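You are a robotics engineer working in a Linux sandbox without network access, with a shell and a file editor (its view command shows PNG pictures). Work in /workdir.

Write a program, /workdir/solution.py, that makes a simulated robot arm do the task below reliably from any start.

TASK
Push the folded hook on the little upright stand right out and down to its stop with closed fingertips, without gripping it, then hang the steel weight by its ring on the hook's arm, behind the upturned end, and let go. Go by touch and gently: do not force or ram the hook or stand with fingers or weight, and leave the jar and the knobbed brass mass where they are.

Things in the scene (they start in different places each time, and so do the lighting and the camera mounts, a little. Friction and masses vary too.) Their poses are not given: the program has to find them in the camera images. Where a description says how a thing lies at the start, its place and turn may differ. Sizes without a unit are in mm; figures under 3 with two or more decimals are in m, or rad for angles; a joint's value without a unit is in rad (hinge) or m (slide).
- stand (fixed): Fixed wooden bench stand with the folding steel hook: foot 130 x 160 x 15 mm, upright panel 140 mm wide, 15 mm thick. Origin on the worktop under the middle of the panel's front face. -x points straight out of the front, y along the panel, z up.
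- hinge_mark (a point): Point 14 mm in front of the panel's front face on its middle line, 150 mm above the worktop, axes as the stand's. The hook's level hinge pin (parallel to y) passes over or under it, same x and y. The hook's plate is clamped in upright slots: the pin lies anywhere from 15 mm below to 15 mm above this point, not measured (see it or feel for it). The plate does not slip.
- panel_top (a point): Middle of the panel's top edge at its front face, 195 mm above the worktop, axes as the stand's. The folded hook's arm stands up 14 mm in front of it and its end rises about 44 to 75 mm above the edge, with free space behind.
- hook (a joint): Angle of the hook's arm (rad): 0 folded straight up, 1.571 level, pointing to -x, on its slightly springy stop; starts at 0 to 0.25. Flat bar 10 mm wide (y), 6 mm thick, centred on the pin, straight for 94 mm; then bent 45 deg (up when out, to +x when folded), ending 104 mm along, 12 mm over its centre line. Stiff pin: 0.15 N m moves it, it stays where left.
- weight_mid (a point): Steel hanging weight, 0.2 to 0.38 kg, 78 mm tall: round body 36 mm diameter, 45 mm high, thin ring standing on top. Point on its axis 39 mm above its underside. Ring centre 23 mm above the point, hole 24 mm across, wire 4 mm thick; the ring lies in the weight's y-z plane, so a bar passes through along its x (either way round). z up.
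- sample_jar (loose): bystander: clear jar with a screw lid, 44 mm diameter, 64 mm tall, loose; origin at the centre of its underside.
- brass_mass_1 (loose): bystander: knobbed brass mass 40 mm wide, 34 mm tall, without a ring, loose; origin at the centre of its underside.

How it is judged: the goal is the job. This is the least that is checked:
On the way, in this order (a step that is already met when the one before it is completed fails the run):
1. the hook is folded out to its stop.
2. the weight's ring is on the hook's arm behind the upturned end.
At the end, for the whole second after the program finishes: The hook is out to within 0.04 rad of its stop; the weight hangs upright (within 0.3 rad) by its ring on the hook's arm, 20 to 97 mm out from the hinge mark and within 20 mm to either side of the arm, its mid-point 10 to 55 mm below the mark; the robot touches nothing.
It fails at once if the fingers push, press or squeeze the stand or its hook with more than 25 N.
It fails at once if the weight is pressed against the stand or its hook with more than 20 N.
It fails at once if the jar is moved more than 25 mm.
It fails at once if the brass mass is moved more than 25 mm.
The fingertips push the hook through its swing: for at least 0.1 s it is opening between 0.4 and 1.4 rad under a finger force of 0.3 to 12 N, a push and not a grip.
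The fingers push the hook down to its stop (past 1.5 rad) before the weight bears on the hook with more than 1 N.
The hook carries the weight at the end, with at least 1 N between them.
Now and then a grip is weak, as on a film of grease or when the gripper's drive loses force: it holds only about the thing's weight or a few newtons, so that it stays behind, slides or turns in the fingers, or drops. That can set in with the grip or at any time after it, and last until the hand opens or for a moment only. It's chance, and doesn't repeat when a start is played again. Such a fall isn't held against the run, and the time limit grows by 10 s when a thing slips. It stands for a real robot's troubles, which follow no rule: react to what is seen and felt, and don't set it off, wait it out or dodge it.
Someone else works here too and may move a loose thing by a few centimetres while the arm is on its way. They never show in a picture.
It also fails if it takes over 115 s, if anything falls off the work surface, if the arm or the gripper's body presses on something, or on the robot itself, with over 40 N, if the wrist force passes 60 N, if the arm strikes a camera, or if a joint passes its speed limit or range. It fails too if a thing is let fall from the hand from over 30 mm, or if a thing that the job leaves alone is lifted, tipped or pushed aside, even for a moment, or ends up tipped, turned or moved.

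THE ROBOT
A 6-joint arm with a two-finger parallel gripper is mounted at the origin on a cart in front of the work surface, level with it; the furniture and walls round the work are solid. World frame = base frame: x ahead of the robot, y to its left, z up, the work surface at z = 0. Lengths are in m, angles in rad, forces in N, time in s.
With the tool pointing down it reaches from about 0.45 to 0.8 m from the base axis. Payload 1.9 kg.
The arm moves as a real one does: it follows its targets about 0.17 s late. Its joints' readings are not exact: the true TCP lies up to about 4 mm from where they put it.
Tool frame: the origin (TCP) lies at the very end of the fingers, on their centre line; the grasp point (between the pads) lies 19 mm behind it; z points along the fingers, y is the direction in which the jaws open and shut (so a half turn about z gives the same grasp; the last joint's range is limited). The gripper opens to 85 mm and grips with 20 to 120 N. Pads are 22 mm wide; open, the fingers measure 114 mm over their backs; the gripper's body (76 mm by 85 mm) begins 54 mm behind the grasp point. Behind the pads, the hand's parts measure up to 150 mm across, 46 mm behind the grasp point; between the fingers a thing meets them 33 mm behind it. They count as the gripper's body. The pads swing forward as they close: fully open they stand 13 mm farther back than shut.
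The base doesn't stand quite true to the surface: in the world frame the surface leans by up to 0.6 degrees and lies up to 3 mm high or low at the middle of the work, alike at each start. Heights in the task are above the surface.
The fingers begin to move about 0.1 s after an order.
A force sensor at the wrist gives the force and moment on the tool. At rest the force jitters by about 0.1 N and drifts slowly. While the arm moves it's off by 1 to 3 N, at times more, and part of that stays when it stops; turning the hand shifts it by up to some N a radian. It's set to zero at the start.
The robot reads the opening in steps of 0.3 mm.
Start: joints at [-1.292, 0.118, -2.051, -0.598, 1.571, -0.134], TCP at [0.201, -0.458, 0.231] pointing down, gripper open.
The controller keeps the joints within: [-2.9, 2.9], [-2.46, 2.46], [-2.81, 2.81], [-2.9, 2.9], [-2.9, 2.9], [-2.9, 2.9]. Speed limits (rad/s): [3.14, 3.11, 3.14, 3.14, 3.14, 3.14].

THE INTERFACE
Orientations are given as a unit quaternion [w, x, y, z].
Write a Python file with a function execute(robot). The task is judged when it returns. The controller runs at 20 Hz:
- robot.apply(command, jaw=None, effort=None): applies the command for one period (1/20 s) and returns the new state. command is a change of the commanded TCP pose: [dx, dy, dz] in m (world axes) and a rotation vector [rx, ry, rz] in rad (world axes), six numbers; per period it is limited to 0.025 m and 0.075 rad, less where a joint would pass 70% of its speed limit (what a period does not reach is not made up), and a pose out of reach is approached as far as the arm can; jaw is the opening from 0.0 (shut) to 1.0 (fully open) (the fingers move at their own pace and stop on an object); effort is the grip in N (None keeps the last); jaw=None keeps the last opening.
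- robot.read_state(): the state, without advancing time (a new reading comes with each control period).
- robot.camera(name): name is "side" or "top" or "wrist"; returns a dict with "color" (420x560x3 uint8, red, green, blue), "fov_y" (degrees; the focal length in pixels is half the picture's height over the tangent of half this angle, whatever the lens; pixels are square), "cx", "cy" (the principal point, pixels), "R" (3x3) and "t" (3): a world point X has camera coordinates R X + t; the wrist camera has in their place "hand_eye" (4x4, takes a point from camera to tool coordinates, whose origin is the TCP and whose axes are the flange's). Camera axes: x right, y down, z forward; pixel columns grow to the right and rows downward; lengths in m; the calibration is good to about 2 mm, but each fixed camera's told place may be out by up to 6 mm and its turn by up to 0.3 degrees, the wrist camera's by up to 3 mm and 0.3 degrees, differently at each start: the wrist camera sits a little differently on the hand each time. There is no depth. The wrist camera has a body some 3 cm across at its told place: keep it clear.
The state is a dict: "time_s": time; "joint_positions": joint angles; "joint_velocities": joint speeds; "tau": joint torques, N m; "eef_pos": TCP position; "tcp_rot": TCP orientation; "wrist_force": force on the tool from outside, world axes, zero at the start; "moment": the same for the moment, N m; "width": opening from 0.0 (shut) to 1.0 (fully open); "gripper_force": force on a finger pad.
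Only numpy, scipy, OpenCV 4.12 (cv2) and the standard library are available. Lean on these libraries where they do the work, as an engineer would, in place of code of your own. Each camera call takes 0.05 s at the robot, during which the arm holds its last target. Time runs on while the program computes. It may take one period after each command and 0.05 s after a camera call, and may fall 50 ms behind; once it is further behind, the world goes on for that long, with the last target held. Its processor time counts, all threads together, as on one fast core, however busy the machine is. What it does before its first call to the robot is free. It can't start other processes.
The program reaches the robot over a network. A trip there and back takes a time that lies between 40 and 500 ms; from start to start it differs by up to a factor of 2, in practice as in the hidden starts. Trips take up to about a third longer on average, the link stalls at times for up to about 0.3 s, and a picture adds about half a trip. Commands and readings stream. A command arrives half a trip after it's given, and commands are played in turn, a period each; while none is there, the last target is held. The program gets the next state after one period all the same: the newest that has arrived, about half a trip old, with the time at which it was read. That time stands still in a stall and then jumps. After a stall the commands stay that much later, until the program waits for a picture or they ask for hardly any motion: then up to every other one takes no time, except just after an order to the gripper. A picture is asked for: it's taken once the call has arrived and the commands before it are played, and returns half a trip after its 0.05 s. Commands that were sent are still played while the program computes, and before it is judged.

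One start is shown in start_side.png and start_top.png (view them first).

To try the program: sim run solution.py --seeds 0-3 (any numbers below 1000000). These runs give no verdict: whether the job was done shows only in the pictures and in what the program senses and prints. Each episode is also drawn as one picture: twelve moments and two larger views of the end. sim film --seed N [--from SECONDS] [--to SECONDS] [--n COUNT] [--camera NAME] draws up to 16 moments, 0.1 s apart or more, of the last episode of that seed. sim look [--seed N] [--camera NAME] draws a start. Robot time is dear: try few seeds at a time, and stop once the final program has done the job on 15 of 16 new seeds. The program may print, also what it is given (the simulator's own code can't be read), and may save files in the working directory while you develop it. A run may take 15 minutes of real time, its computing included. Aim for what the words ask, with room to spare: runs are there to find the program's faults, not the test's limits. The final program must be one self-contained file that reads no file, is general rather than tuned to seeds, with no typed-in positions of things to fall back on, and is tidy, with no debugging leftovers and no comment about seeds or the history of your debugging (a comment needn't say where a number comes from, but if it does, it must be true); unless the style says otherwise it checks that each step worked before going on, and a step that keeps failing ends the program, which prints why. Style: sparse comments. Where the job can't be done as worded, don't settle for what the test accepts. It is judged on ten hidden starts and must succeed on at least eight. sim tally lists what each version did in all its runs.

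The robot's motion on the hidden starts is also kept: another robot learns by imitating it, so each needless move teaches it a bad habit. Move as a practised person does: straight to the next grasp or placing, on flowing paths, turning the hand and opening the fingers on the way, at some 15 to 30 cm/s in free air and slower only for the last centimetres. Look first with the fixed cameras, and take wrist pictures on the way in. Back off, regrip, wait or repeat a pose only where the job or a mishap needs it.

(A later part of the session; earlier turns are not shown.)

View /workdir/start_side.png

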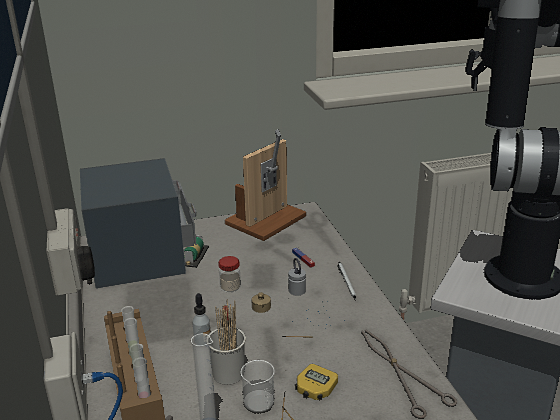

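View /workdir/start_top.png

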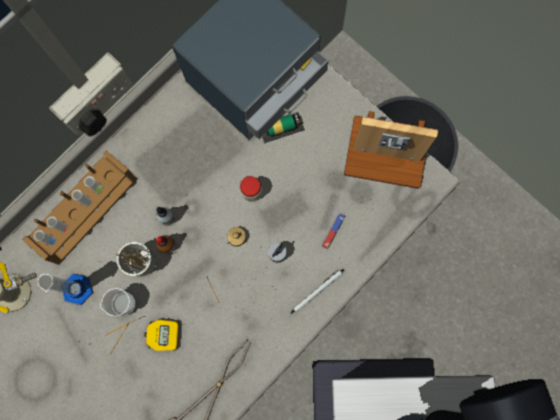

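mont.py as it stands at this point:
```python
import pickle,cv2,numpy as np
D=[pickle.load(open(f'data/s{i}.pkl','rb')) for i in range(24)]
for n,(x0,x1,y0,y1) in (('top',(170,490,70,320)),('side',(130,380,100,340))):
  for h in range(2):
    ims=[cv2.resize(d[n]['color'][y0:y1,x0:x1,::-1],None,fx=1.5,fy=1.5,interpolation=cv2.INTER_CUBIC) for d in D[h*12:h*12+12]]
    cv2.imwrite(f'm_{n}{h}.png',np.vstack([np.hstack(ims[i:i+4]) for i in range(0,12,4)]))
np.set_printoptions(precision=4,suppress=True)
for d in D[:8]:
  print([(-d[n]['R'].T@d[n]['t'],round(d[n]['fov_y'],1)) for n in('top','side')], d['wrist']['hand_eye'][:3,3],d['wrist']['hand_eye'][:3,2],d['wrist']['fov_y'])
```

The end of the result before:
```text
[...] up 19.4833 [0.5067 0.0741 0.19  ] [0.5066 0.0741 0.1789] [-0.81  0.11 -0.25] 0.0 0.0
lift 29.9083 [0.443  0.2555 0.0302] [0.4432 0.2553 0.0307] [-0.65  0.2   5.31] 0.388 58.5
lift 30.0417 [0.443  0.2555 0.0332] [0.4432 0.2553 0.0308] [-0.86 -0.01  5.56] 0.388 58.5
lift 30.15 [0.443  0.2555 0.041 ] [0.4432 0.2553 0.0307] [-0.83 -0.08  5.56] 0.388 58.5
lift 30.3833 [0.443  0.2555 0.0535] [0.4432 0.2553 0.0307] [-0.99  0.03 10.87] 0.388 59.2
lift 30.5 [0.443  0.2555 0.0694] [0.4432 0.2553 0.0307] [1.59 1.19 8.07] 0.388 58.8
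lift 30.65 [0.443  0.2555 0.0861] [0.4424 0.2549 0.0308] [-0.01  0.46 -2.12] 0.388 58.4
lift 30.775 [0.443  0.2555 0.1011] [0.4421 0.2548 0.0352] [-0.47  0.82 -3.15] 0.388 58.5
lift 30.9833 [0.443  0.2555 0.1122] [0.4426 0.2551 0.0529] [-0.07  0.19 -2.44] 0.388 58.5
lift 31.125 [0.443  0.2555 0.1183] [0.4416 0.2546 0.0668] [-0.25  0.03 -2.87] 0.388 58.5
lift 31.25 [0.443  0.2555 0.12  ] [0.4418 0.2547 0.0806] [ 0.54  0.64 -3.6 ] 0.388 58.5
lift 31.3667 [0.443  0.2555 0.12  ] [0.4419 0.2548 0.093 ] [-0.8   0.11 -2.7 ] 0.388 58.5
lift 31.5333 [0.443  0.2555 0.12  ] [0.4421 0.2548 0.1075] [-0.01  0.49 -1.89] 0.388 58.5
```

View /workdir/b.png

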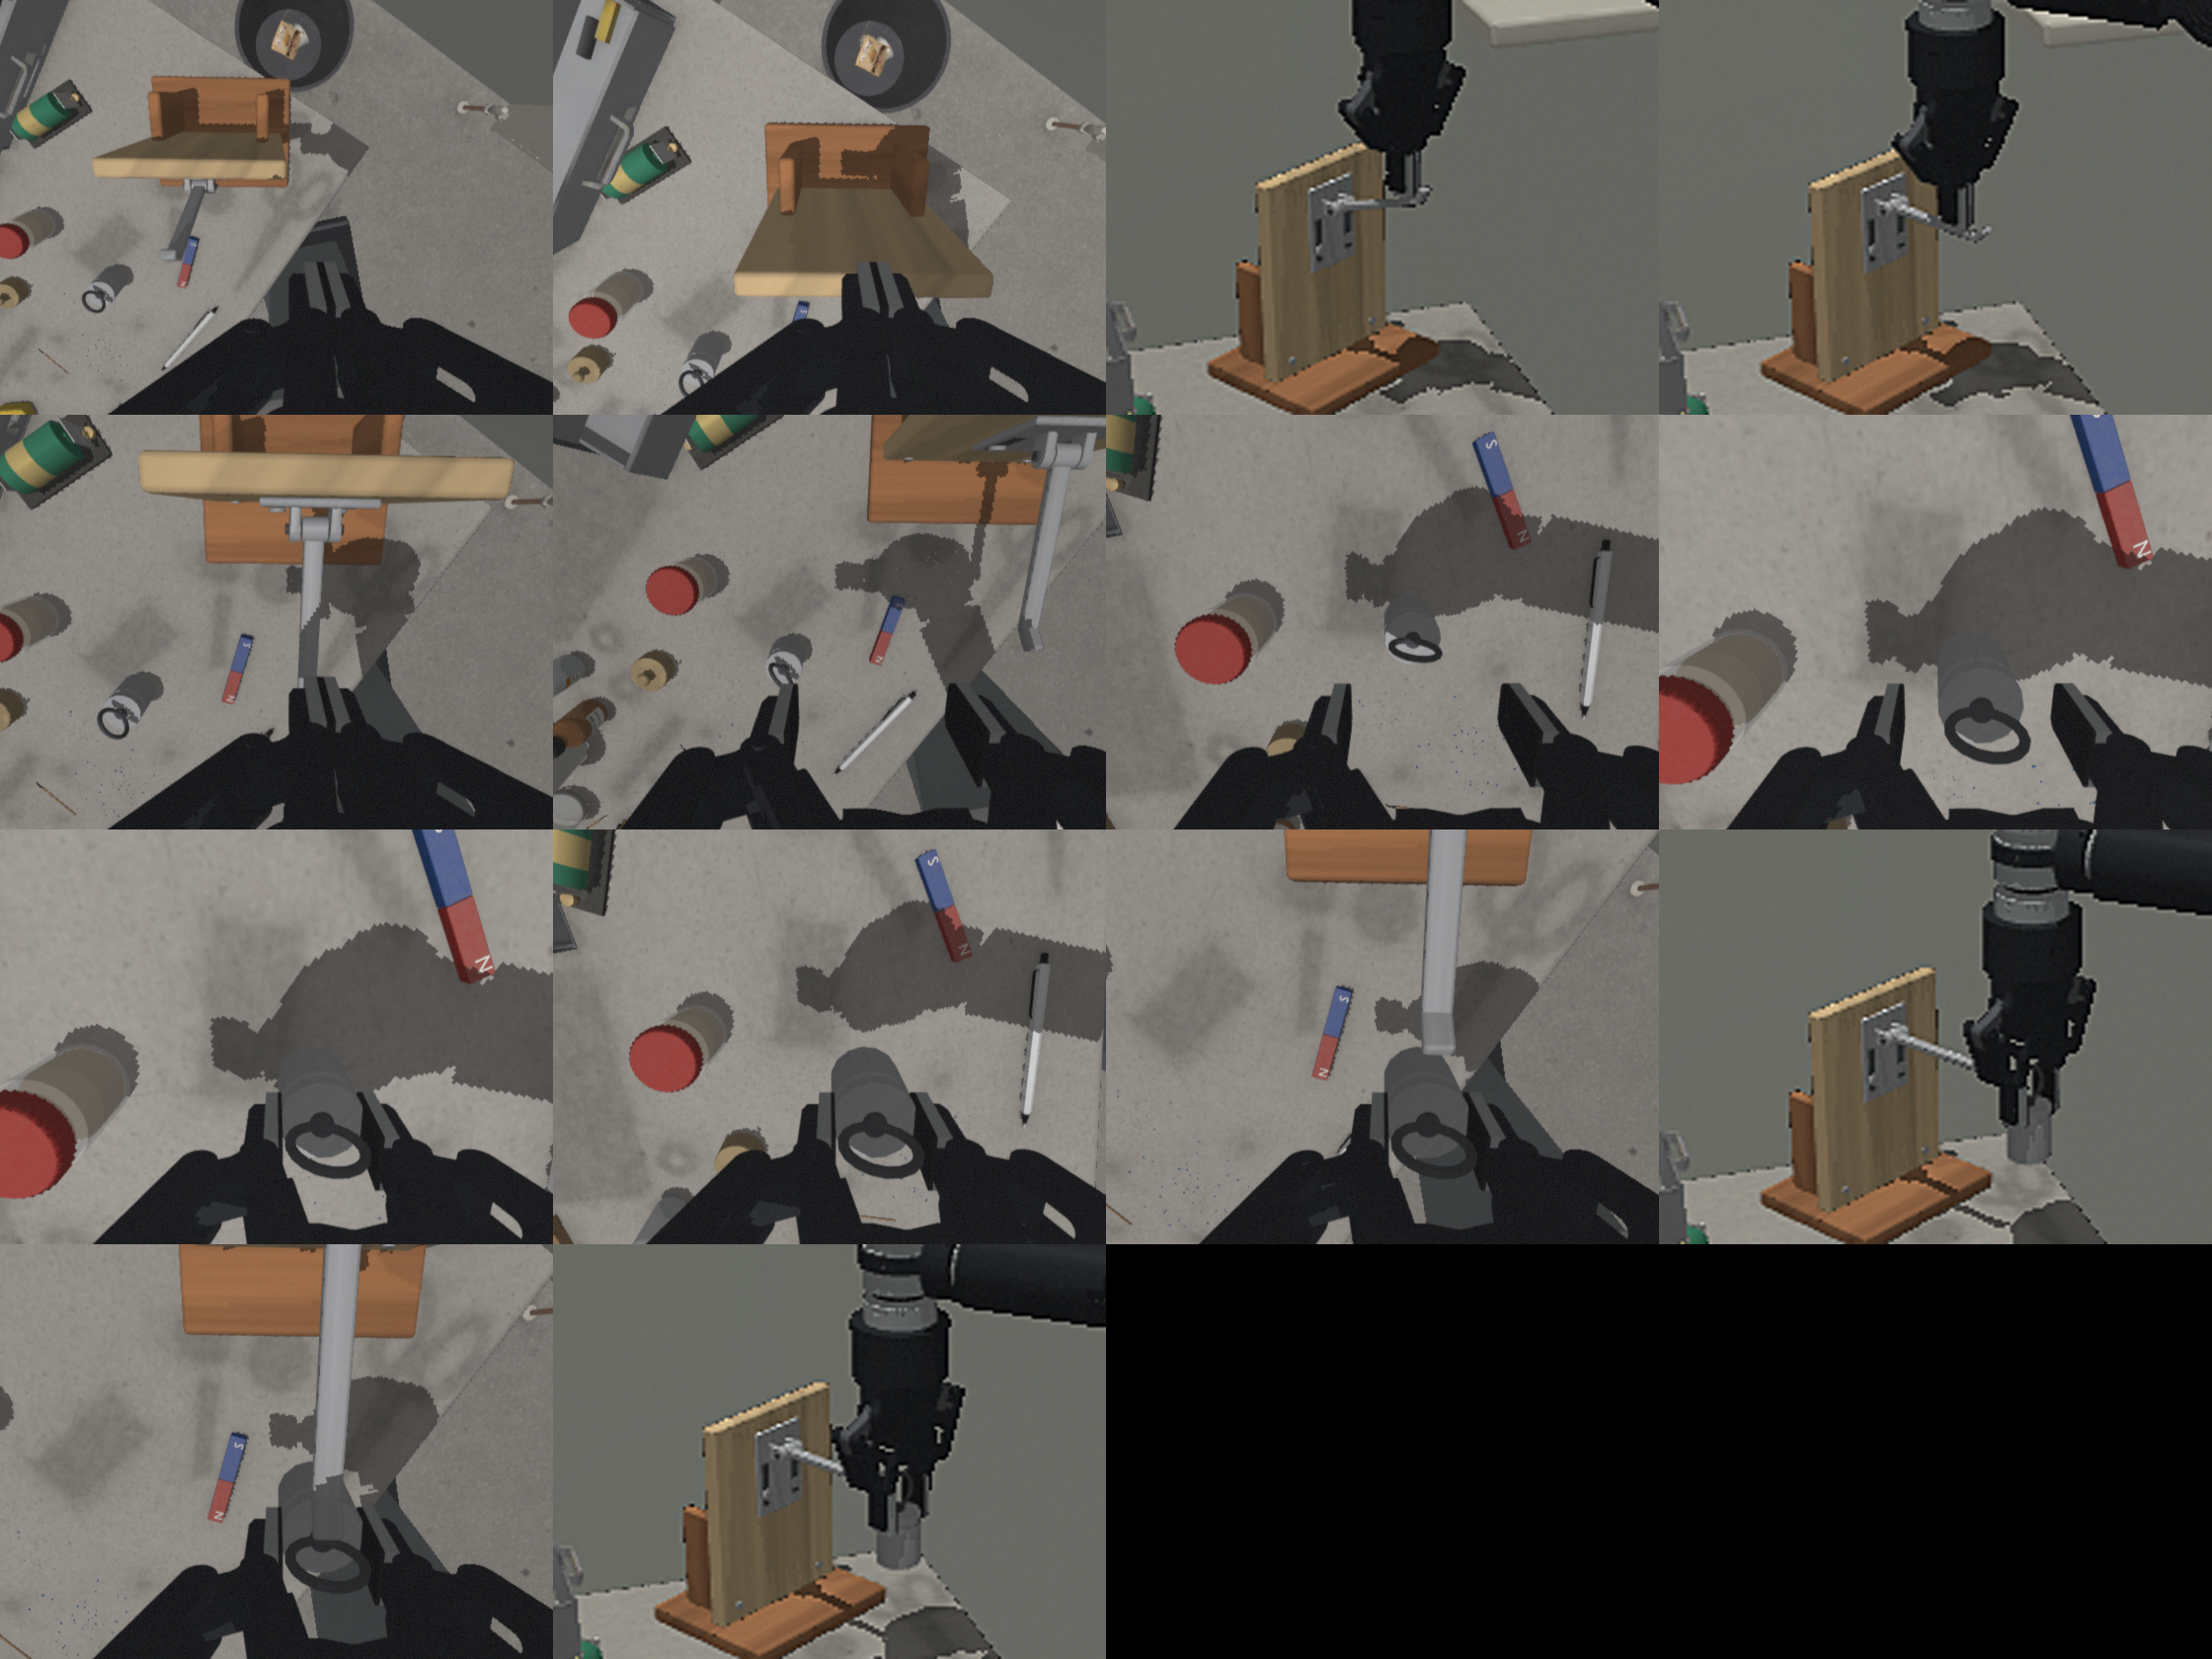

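```bash
cd /workdir; cat > percep.py <<'E'
"""Fold out the stand's hook with closed fingertips, then hang the steel weight on it."""
import itertools

import cv2
import numpy as np
from scipy.interpolate import BSpline
from scipy.optimize import least_squares
from scipy.spatial.transform import Rotation

cv2.setNumThreads(1)

MM = 1e-3
X, Y, Z = np.eye(3)

PIN_X, PIN_Z, PIN_PLAY = -14 * MM, 150 * MM, 15 * MM
BAR_HALF = 3 * MM
RING_Z, RING_R, WIRE_R = 62 * MM, 14 * MM, 2 * MM
BODY_R, BODY_H = 18 * MM, 45 * MM
PAD_HALF = 11 * MM


class Failure(Exception):
    """A step did not work."""


def unit(v):
    return v / (np.linalg.norm(v, axis=-1, keepdims=True) + 1e-12)


def turn(axis, angle):
    return cv2.Rodrigues(np.asarray(axis, float) * angle)[0]


def posed(p):
    """Position and rotation for the parameters x, y, z, yaw and two tilts."""
    return p[:3], turn(Z, p[3]) @ turn([p[4], p[5], 0], 1.0)


# ---------------------------------------------------------------- pictures

class View:
    """A picture with its camera's place (eye) and turn (camera to world)."""

    def __init__(self, shot, rot=None, eye=None):
        self.rgb = shot["color"]
        self.focal = self.rgb.shape[0] / 2 / np.tan(np.radians(shot["fov_y"]) / 2)
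        self.centre = np.array([shot["cx"], shot["cy"]])
        self.rot = np.asarray(shot["R"]).T if rot is None else rot
        self.eye = -self.rot @ shot["t"] if eye is None else eye
        log = cv2.LUT(self.rgb, np.log(np.arange(256, dtype=np.float32) + 14))
        mix = np.float32([[1 / 3, 1 / 3, 1 / 3], [1.6, -1.6, 0], [0, 1.2, -1.2]])
        self.tones = cv2.GaussianBlur(cv2.transform(log, mix), (0, 0), 0.7)
        self.grey = self.tones[..., 0].copy()

    def project(self, points):
        q = (points - self.eye) @ self.rot
        return q[..., :2] / q[..., 2:] * self.focal + self.centre

    def at_height(self, pixels, z):
        flat = (pixels - self.centre) / self.focal
        rays = np.concatenate([flat, np.ones_like(flat[..., :1])], -1) @ self.rot.T
        return self.eye + rays * (z - self.eye[2]) / rays[..., 2:]

    def normals(self, points, across):
        pixels = self.project(points)
        return pixels, unit(self.project(points + MM * across) - pixels)

    def edge_strength(self, pixels, normals, dark_inside):
        if dark_inside:
            step = sample(self.grey, pixels + normals) - sample(self.grey, pixels - normals)
            return np.nan_to_num(step).clip(0)
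        step = sample(self.tones, pixels + normals) - sample(self.tones, pixels - normals)
        return np.nan_to_num(np.linalg.norm(step, axis=-1))

    def thin_dark(self, width):
        size = 2 * int(width) + 3
        return cv2.morphologyEx(self.grey, cv2.MORPH_BLACKHAT, np.ones((size, size), np.uint8))


def sample(image, pixels):
    grid = pixels.reshape(-1, pixels.shape[-2], 2).astype(np.float32)
    values = cv2.remap(image, grid, None, cv2.INTER_LINEAR, borderValue=(np.nan,) * 3)
    return values.reshape(pixels.shape[:-1] + image.shape[2:])


def fit_edges(view, model, start, spread, reaches, dark_inside=False, prior=None):
    """Pull a model's outline on to the picture's edges.

    model(p) gives points, directions across their edges, and a function telling which are seen.
    Returns the parameters and the share of the outline that lies on an edge.
    """
    p, spread = np.array(start, float), np.asarray(spread)
    prior = p.copy() if prior is None else prior
    for reach in reaches:
        points, across, seen = model(p)
        pixels, normals = view.normals(points, across)
        keep = seen() & (pixels > 3).all(1) & (pixels < np.array(view.grey.shape[::-1]) - 4).all(1)
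        if keep.sum() < 8:
            return p, 0.0
        pixels, normals = pixels[keep], normals[keep]
        slopes = np.stack([((view.project(model(p + d)[0][keep]) - pixels) * normals).sum(1) * 100
                           for d in np.diag(spread) / 100], 1)
        steps = np.arange(-reach, reach + 0.1, 0.25)
        strength = view.edge_strength(pixels[:, None] + steps[:, None] * normals[:, None],
                                      normals[:, None], dark_inside)
        peaks = np.zeros_like(strength)
        inner = strength[:, 1:-1]
        peaks[:, 1:-1] = inner * (inner >= strength[:, :-2]) * (inner >= strength[:, 2:])
        best = (np.sqrt(peaks) * np.exp(-(steps / reach) ** 2)).argmax(1)
        trust = np.clip((peaks[np.arange(len(best)), best] - 0.03) / 0.1, 0, 1)
        offsets, scale, drift = steps[best], max(0.5, reach / 5), (p - prior) / spread

        def misfit(d):
            r = (slopes @ d - offsets) / scale
            return np.r_[0.7 * trust * np.sign(r) * np.sqrt(np.log1p(r * r)), d + drift]

        d = least_squares(misfit, np.zeros(len(p)), method="lm", xtol=1e-3, ftol=1e-4).x
        p = p + d * spread
    return p, float(np.mean((np.abs(slopes @ d - offsets) < 1.2) * trust))


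def best_match(view, outlines, dark_inside=False):
    """How strongly each of several outlines (points, across) lies on edges."""
    pixels, normals = view.normals(*outlines)
    return np.tanh(view.edge_strength(pixels, normals, dark_inside) / 0.25).mean(-1)


# ---------------------------------------------------------------- the stand

class Box:
    """A cuboid between two corners given in mm, with points along its edges."""

    def __init__(self, low, high, spacing, rot=np.eye(3), origin=(0, 0, 0), rounding=0.4):
        self.half = (np.array(high) - low) / 2 * MM
        self.centre = (origin + rot @ (np.array(high) + low) / 2) * MM
        self.rot = rot
        points, along = [], []
        for axis, signs in itertools.product(range(3), itertools.product((-1, 1), repeat=2)):
            count = max(2, int(2 * self.half[axis] / (spacing * MM)))
            for t in (np.arange(count) + 0.5) / count * 2 - 1:
                points.append(np.insert(np.array(signs, float), axis, t) * (self.half - rounding * MM))
                along.append(np.eye(3)[axis])
        self.points = np.array(points) @ rot.T + self.centre
        self.along = np.array(along) @ rot.T
        self.core = self.half - (rounding + 0.05) * MM

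    def hides(self, points, eye):
        a, b = (points - self.centre) @ self.rot, (eye - points) @ self.rot + 1e-12
        low, high = (-self.core - a) / b, (self.core - a) / b
        return np.minimum(low, high).max(1).clip(0) < np.maximum(low, high).min(1)

    def corners(self):
        return np.array(list(itertools.product((-1, 1), repeat=3))) * self.half @ self.rot.T + self.centre


WOOD = [Box((0, -70, 15), (15, 70, 195), 6), Box((-55, -80, 0), (75, 80, 15), 7)]
BRACES = [Box((15, y - 6, 15), (60, y + 6, 100), 50) for y in (-52, 52)]
HOOK = [Box((-3, -5, 10), (3, 5, 94), 6),
        Box((-3, -5, 0), (3, 5, 14), 2.5, turn(Y, np.pi / 4), (0, 0, 94))]


def unhidden(boxes, points, eye):
    return ~np.any([box.hides(points, eye) for box in boxes], 0)


def wood_model(view):
    points = np.vstack([box.points for box in WOOD])
    along = np.vstack([box.along for box in WOOD])

    def model(p):
        origin, rot = posed(p)
        eye = (view.eye - origin) @ rot
        return (points @ rot.T + origin, unit(np.cross(along, points - eye)) @ rot.T,
                lambda: unhidden(WOOD + BRACES, points, eye))
    return model


def hook_model(view, stand):
    """The hook's outline for the parameters pin height and angle."""
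    points = np.vstack([box.points for box in HOOK])
    along = np.vstack([box.along for box in HOOK])
    origin, rot = posed(stand)
    eye = (view.eye - origin) @ rot

    def model(p):
        swing, pin = turn(Y, -p[1]), np.array([PIN_X, 0, p[0]])
        placed = points @ swing.T + pin
        return (placed @ rot.T + origin, unit(np.cross(along @ swing.T, placed - eye)) @ rot.T,
                lambda: unhidden(HOOK, points, (eye - pin) @ swing) & unhidden(WOOD, placed, eye))
    return model


def find_stand(view):
    """Match the stand's silhouette to the wood-coloured patches of the top picture."""
    rgb = view.rgb.astype(np.float32)
    coarse = rgb[::8, ::8].reshape(-1, 3) + 1
    r, g, b = cv2.split(rgb / np.median(coarse / coarse.mean(1, keepdims=True), 0))
    wood = ((r - b > 0.3 * (r + 12)) & (g > 1.1 * b) & (r > 0.9 * g)).astype(np.uint8)
    wood = cv2.morphologyEx(wood, cv2.MORPH_CLOSE, np.ones((5, 5), np.uint8))
    best = (0.0, None)
    for contour in cv2.findContours(wood, cv2.RETR_EXTERNAL, cv2.CHAIN_APPROX_SIMPLE)[0]:
        if cv2.contourArea(contour) < 2000:
            continue
        patch = cv2.convexHull(contour).astype(np.float32)
        middle = view.at_height(centroid(contour), 0.05)
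        for yaw in np.arctan2(middle[1], middle[0]) + np.arange(-1.0, 1.0, 0.04):
            corners = np.vstack([box.corners() for box in WOOD]) @ turn(Z, yaw).T
            origin = middle * [1, 1, 0]
            outline = cv2.convexHull(view.project(corners + origin).astype(np.float32))
            origin = origin + middle - view.at_height(centroid(outline), 0.05)
            outline = cv2.convexHull(view.project(corners + origin).astype(np.float32))
            shared = cv2.intersectConvexConvex(patch, outline)[0]
            overlap = shared / (cv2.contourArea(patch) + cv2.contourArea(outline) - shared)
            if overlap > best[0]:
                best = (overlap, np.r_[origin, yaw, 0, 0])
    if best[0] < 0.7:
        raise Failure("the stand is not to be seen")
    return fit_edges(view, wood_model(view), best[1], [0.02, 0.02, 0.002, 0.2, 0.003, 0.003], (5, 3, 2))[0]


def centroid(contour):
    m = cv2.moments(contour)
    return np.array([m["m10"], m["m01"]]) / m["m00"]


def refine_stand(view, stand, shifts):
    """Fit the stand in another picture, trying the given shifts first."""
    model = wood_model(view)
    points, across, seen = model(stand)
    keep = seen()
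    scores = best_match(view, (points[keep][::2] + shifts[:, None], across[keep][::2]))
    start = stand + np.r_[shifts[scores.argmax()], 0, 0, 0]
    return fit_edges(view, model, start, [0.01, 0.01, 0.005, 0.05, 0.006, 0.006], (5, 3, 2, 2), prior=stand)


def grid(*axes):
    return np.stack(np.meshgrid(*axes, indexing="ij"), -1).reshape(-1, len(axes))


def span(half, step):
    return np.arange(-half, half + step / 2, step)


def hook_scores(view, stand, pins, angles):
    model, scores = hook_model(view, stand), []
    rise = (pins - PIN_Z)[:, None, None] * posed(stand)[1][:, 2]
    for angle in angles:
        points, across, seen = model([PIN_Z, angle])
        keep = seen()
        scores.append(best_match(view, (points[keep] + rise, across[keep])))
    return np.array(scores)


# ---------------------------------------------------------------- the weight

RING_ARC = np.linspace(-2.45, 2.45, 25)
RING_SPOKES = np.outer(np.sin(RING_ARC), Y) + np.outer(np.cos(RING_ARC), Z)
RIM = np.array([turn(Z, a)[:, 0] for a in np.arange(16) * np.pi / 8])


def ring_model(view):
    """Both edges of the ring's wire, less the part over the neck."""
    def model(p):
        centre, rot = posed(p)
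        wire = centre + RING_R * RING_SPOKES @ rot.T
        across = unit(np.cross(np.cross(X, RING_SPOKES) @ rot.T, wire - view.eye))
        across = np.vstack([across, -across])
        return np.vstack([wire, wire]) + WIRE_R * across, across, lambda: np.ones(len(across), bool)
    return model


def upright_candidates(view, z, allowed, count):
    """Likely ring centres and yaws: thin dark pixels are tried as the top of the ring."""
    wire_px = 2 * WIRE_R * view.focal / (view.eye[2] - z)
    dark = view.thin_dark(wire_px)
    stride = max(1, int(wire_px / 2.5))
    rows, cols = np.nonzero(dark[::stride, ::stride] > 0.15)
    centres = view.at_height(np.c_[cols, rows] * float(stride), z + RING_R) - RING_R * Z
    centres = centres[allowed(centres)][:8000]
    if not len(centres):
        return []
    dark = np.tanh(dark / 0.4)
    yaws = np.arange(16) * np.pi / 16
    scores = []
    for yaw in yaws:
        rot = turn(Z, yaw)
        on = sample(dark, view.project(centres[:, None] + RING_R * RING_SPOKES[::2] @ rot.T))
        beyond = sample(dark, view.project(centres[:, None] + np.outer([-0.022, 0.022], rot[:, 1])))
        scores.append(np.nan_to_num(on.mean(1) - on.std(1) - 0.5 * beyond.mean(1), nan=-1))
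    scores, found = np.array(scores), []
    best = scores.max(0)
    while len(found) < count and best.max() > 0.05:
        i = best.argmax()
        found.append((best[i], np.r_[centres[i], yaws[scores[:, i].argmax()], 0, 0]))
        best[np.linalg.norm(centres - centres[i], axis=1) < 0.012] = -1
    return found


def in_reach(points):
    radius = np.hypot(points[:, 0], points[:, 1])
    return (radius > 0.33) & (radius < 0.82)


def weights_from_above(view):
    """Places of the weight in the top picture, likeliest first: a dark bar over a plain grey disc."""
    ranked = []
    for score, ring in upright_candidates(view, RING_Z, in_reach, 25):
        tops = ring[:3] + (BODY_H - RING_Z) * Z + grid(span(0.003, 0.0015), span(0.003, 0.0015), [0])
        rims = best_match(view, (tops[:, None] + BODY_R * RIM, RIM))
        top, rot = tops[rims.argmax()], turn(Z, ring[3])
        face = sample(view.tones, view.project(top + grid([-0.012, 0.012], [-0.005, 0, 0.005], [0]) @ rot.T))
        around = np.median(sample(view.tones, view.project(top + 0.032 * RIM)), 0)
        tint = np.linalg.norm(np.median(face, 0)[1:] - around[1:])
        dimness = max(0.0, around[0] - np.median(face[:, 0]))
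        ranked.append((np.nan_to_num(score + rims.max() - 2 * max(0.0, tint - 0.25) - 2 * dimness, nan=-1), ring))
    return sorted(ranked, key=lambda item: -item[0])


def camera_offset(shot):
    """How far the wrist camera sits from its told place, judged by the fully open pads."""
    hand_eye = np.asarray(shot["hand_eye"])
    view = View(shot, hand_eye[:3, :3], hand_eye[:3, 3])
    points, across = [], []
    for side in (-1, 1):
        inner, tip = side * 42.5, -13
        points += [(x, inner, tip) for x in np.linspace(-8, 8, 9)]
        points += [(11, inner + side * y, tip) for y in np.linspace(1, 5.5, 7)]
        points += [(-11, inner, tip - z) for z in np.linspace(3, 22, 9)]
        across += [-side * Y] * 9 + [X] * 7 + [-side * Y] * 9
    points, across = np.array(points) * MM, np.array(across)
    shifts = grid(*[span(0.004, 0.0008)] * 3)
    start = shifts[best_match(view, (points - shifts[:, None], across), True).argmax()]
    return fit_edges(view, lambda p: (points - p, across, lambda: np.ones(len(points), bool)),
                     start, [0.003] * 3, (3, 2), True, np.zeros(3))
E
cat > t1.py <<'E'
from percep import *
import pickle,time
np.set_printoptions(precision=4,suppress=True,linewidth=200)
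D=[pickle.load(open(f'data/s{i}.pkl','rb')) for i in range(24)]
O=[];ims=[]
for i,d in enumerate(D):
    t=time.process_time();v=View(d['top']); s=find_stand(v); t1=time.process_time(); w=weights_from_above(v); t2=time.process_time(); o,q=camera_offset(d['wrist']); t3=time.process_time()
    O.append(o)
    print(i,s[[0,1,3]],w[0][1][[0,1,3]],[round(float(a[0]),2) for a in w[:3]],(o*1e3).round(1),round(q,2),np.round([t1-t,t2-t1,t3-t2],2))
    im=cv2.resize(v.rgb[...,::-1],None,fx=2,fy=2)
    P,_,seen=wood_model(v)(s)
    for u in v.project(P[seen()]): cv2.circle(im,tuple((u*2+.5).round().astype(int)),0,(0,255,0),-1)
    for k,a in enumerate(w[:2]): cv2.circle(im,tuple((v.project(a[1][:3])*2).astype(int)),26,[(0,255,0),(0,0,255)][k],1)
    ims.append(cv2.resize(im[140:660,280:960],None,fx=.5,fy=.5,interpolation=cv2.INTER_AREA))
print(np.mean(O,0)*1e3,np.std(O,0)*1e3)
cv2.imwrite('a.png',np.vstack([np.hstack(ims[i:i+6]) for i in range(0,24,6)]))
E
OMP_NUM_THREADS=1 python3 t1.py
```

View /workdir/a.png

```text
0 [ 0.5944  0.0558 -0.248 ] [0.4397 0.2486 2.3562] [1.51, 1.12, 0.95] [0.6 0.2 5.7] 0.7 [0.04 0.1  0.02]
1 [0.5803 0.1388 0.2644] [0.786  0.2109 0.7854] [1.08, 1.06, 1.06] [0.8 2.9 4.4] 0.7 [0.03 0.11 0.01]
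2 [ 0.5821  0.0603 -0.2013] [0.4971 0.2936 2.5525] [1.42, 1.17, 1.09] [1.7 0.9 4. ] 0.67 [0.02 0.11 0.01]
3 [0.5703 0.0484 0.0697] [0.5059 0.2576 1.3744] [1.43, 1.34, 1.27] [0.7 1.6 2.5] 0.72 [0.02 0.09 0.01]
4 [ 0.5965  0.0813 -0.2095] [0.3985 0.2405 2.9452] [1.46, 1.19, 1.15] [ 0.8  1.5 -1.3] 0.62 [0.02 0.09 0.01]
5 [ 0.5982  0.1116 -0.1005] [0.5315 0.4498 1.5708] [1.44, 1.35, 1.17] [-1.1  1.1  0.2] 0.72 [0.02 0.1  0.01]
6 [ 0.5899  0.0622 -0.045 ] [0.4801 0.3011 0.589 ] [1.45, 1.35, 1.08] [1.1 0.8 3.5] 0.68 [0.02 0.09 0.01]
7 [ 0.5811  0.0912 -0.1234] [0.4613 0.1971 1.7671] [1.31, 1.19, 1.12] [1.2 2.5 2.2] 0.72 [0.02 0.12 0.01]
8 [0.5749 0.0858 0.1776] [0.4563 0.2944 1.5708] [1.42, 1.36, 1.33] [0.6 2.  4.3] 0.64 [0.02 0.1  0.01]
9 [0.6073 0.0604 0.1742] [0.6753 0.2669 0.3927] [1.41, 1.4, 1.34] [-0.6  0.   4.8] 0.74 [0.02 0.09 0.01]
10 [ 0.6031  0.0537 -0.1719] [0.633  0.042  2.9452] [1.19, 1.19, 0.96] [1.3 3.  2.7] 0.81 [0.02 0.07 0.01]
11 [ 0.563   0.0784 -0.2349] [0.4107 0.3282 0.9817] [1.32, 1.18, 1.06] [3.2 0.9 0.9] 0.7 [0.02 0.14 0.01]
12 [ 0.5764  0.1275 -0.155 ] [0.3782 0.2321 2.7489] [1.53, 1.42, 1.31] [0.  1.9 3. ] 0.78 [0.02 0.09 0.01]
13 [ 0.6058  0.1165 -0.108 ] [0.4031 0.3113 1.5708] [1.36, 1.22, 1.07] [-0.4 -0.3  5.3] 0.71 [0.02 0.08 0.01]
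14 [0.598  0.0733 0.2264] [0.4629 0.3724 1.3744] [1.33, 1.17, 1.05] [2.4 1.  1.9] 0.7 [0.02 0.09 0.01]
15 [ 0.5819  0.1192 -0.2263] [0.6156 0.1176 2.3562] [1.44, 1.37, 1.36] [0.5 4.3 2.8] 0.8 [0.02 0.08 0.01]
16 [ 0.5862  0.0681 -0.06  ] [0.4341 0.2195 1.5708] [1.39, 1.26, 1.25] [1.4 1.5 5.2] 0.68 [0.02 0.1  0.01]
17 [ 0.5936  0.0487 -0.0521] [0.3799 0.5387 2.3562] [1.37, 1.23, 1.13] [-1.9  1.5  5.4] 0.67 [0.02 0.09 0.01]
18 [ 0.5531  0.0683 -0.2069] [0.4145 0.3872 2.5525] [1.38, 1.07, 1.04] [2.9 1.4 3.6] 0.64 [0.02 0.09 0.01]
19 [ 0.6057  0.1253 -0.2168] [0.5463 0.3724 1.5708] [1.25, 0.97, 0.95] [1.8 3.4 1.8] 0.64 [0.02 0.08 0.01]
20 [0.5763 0.0695 0.0396] [0.6303 0.1119 2.7489] [1.23, 1.1, 1.1] [0.1 1.4 3.6] 0.37 [0.02 0.08 0.01]
21 [ 0.6013  0.1028 -0.2047] [0.4523 0.2824 0.    ] [1.4, 1.18, 1.13] [-0.   1.6  2.3] 0.72 [0.02 0.1  0.01]
22 [0.5796 0.047  0.1031] [0.3788 0.2984 0.3927] [1.47, 1.24, 1.1] [2.1 1.2 0.5] 0.7 [0.02 0.1  0.01]
23 [ 0.5909  0.0939 -0.1971] [0.4582 0.3596 2.3562] [1.41, 1.05, 0.94] [1.7 1.5 4.1] 0.7 [0.02 0.11 0.01]
[0.8648 1.5766 3.0743] [1.1924 1.029  1.7517]
```

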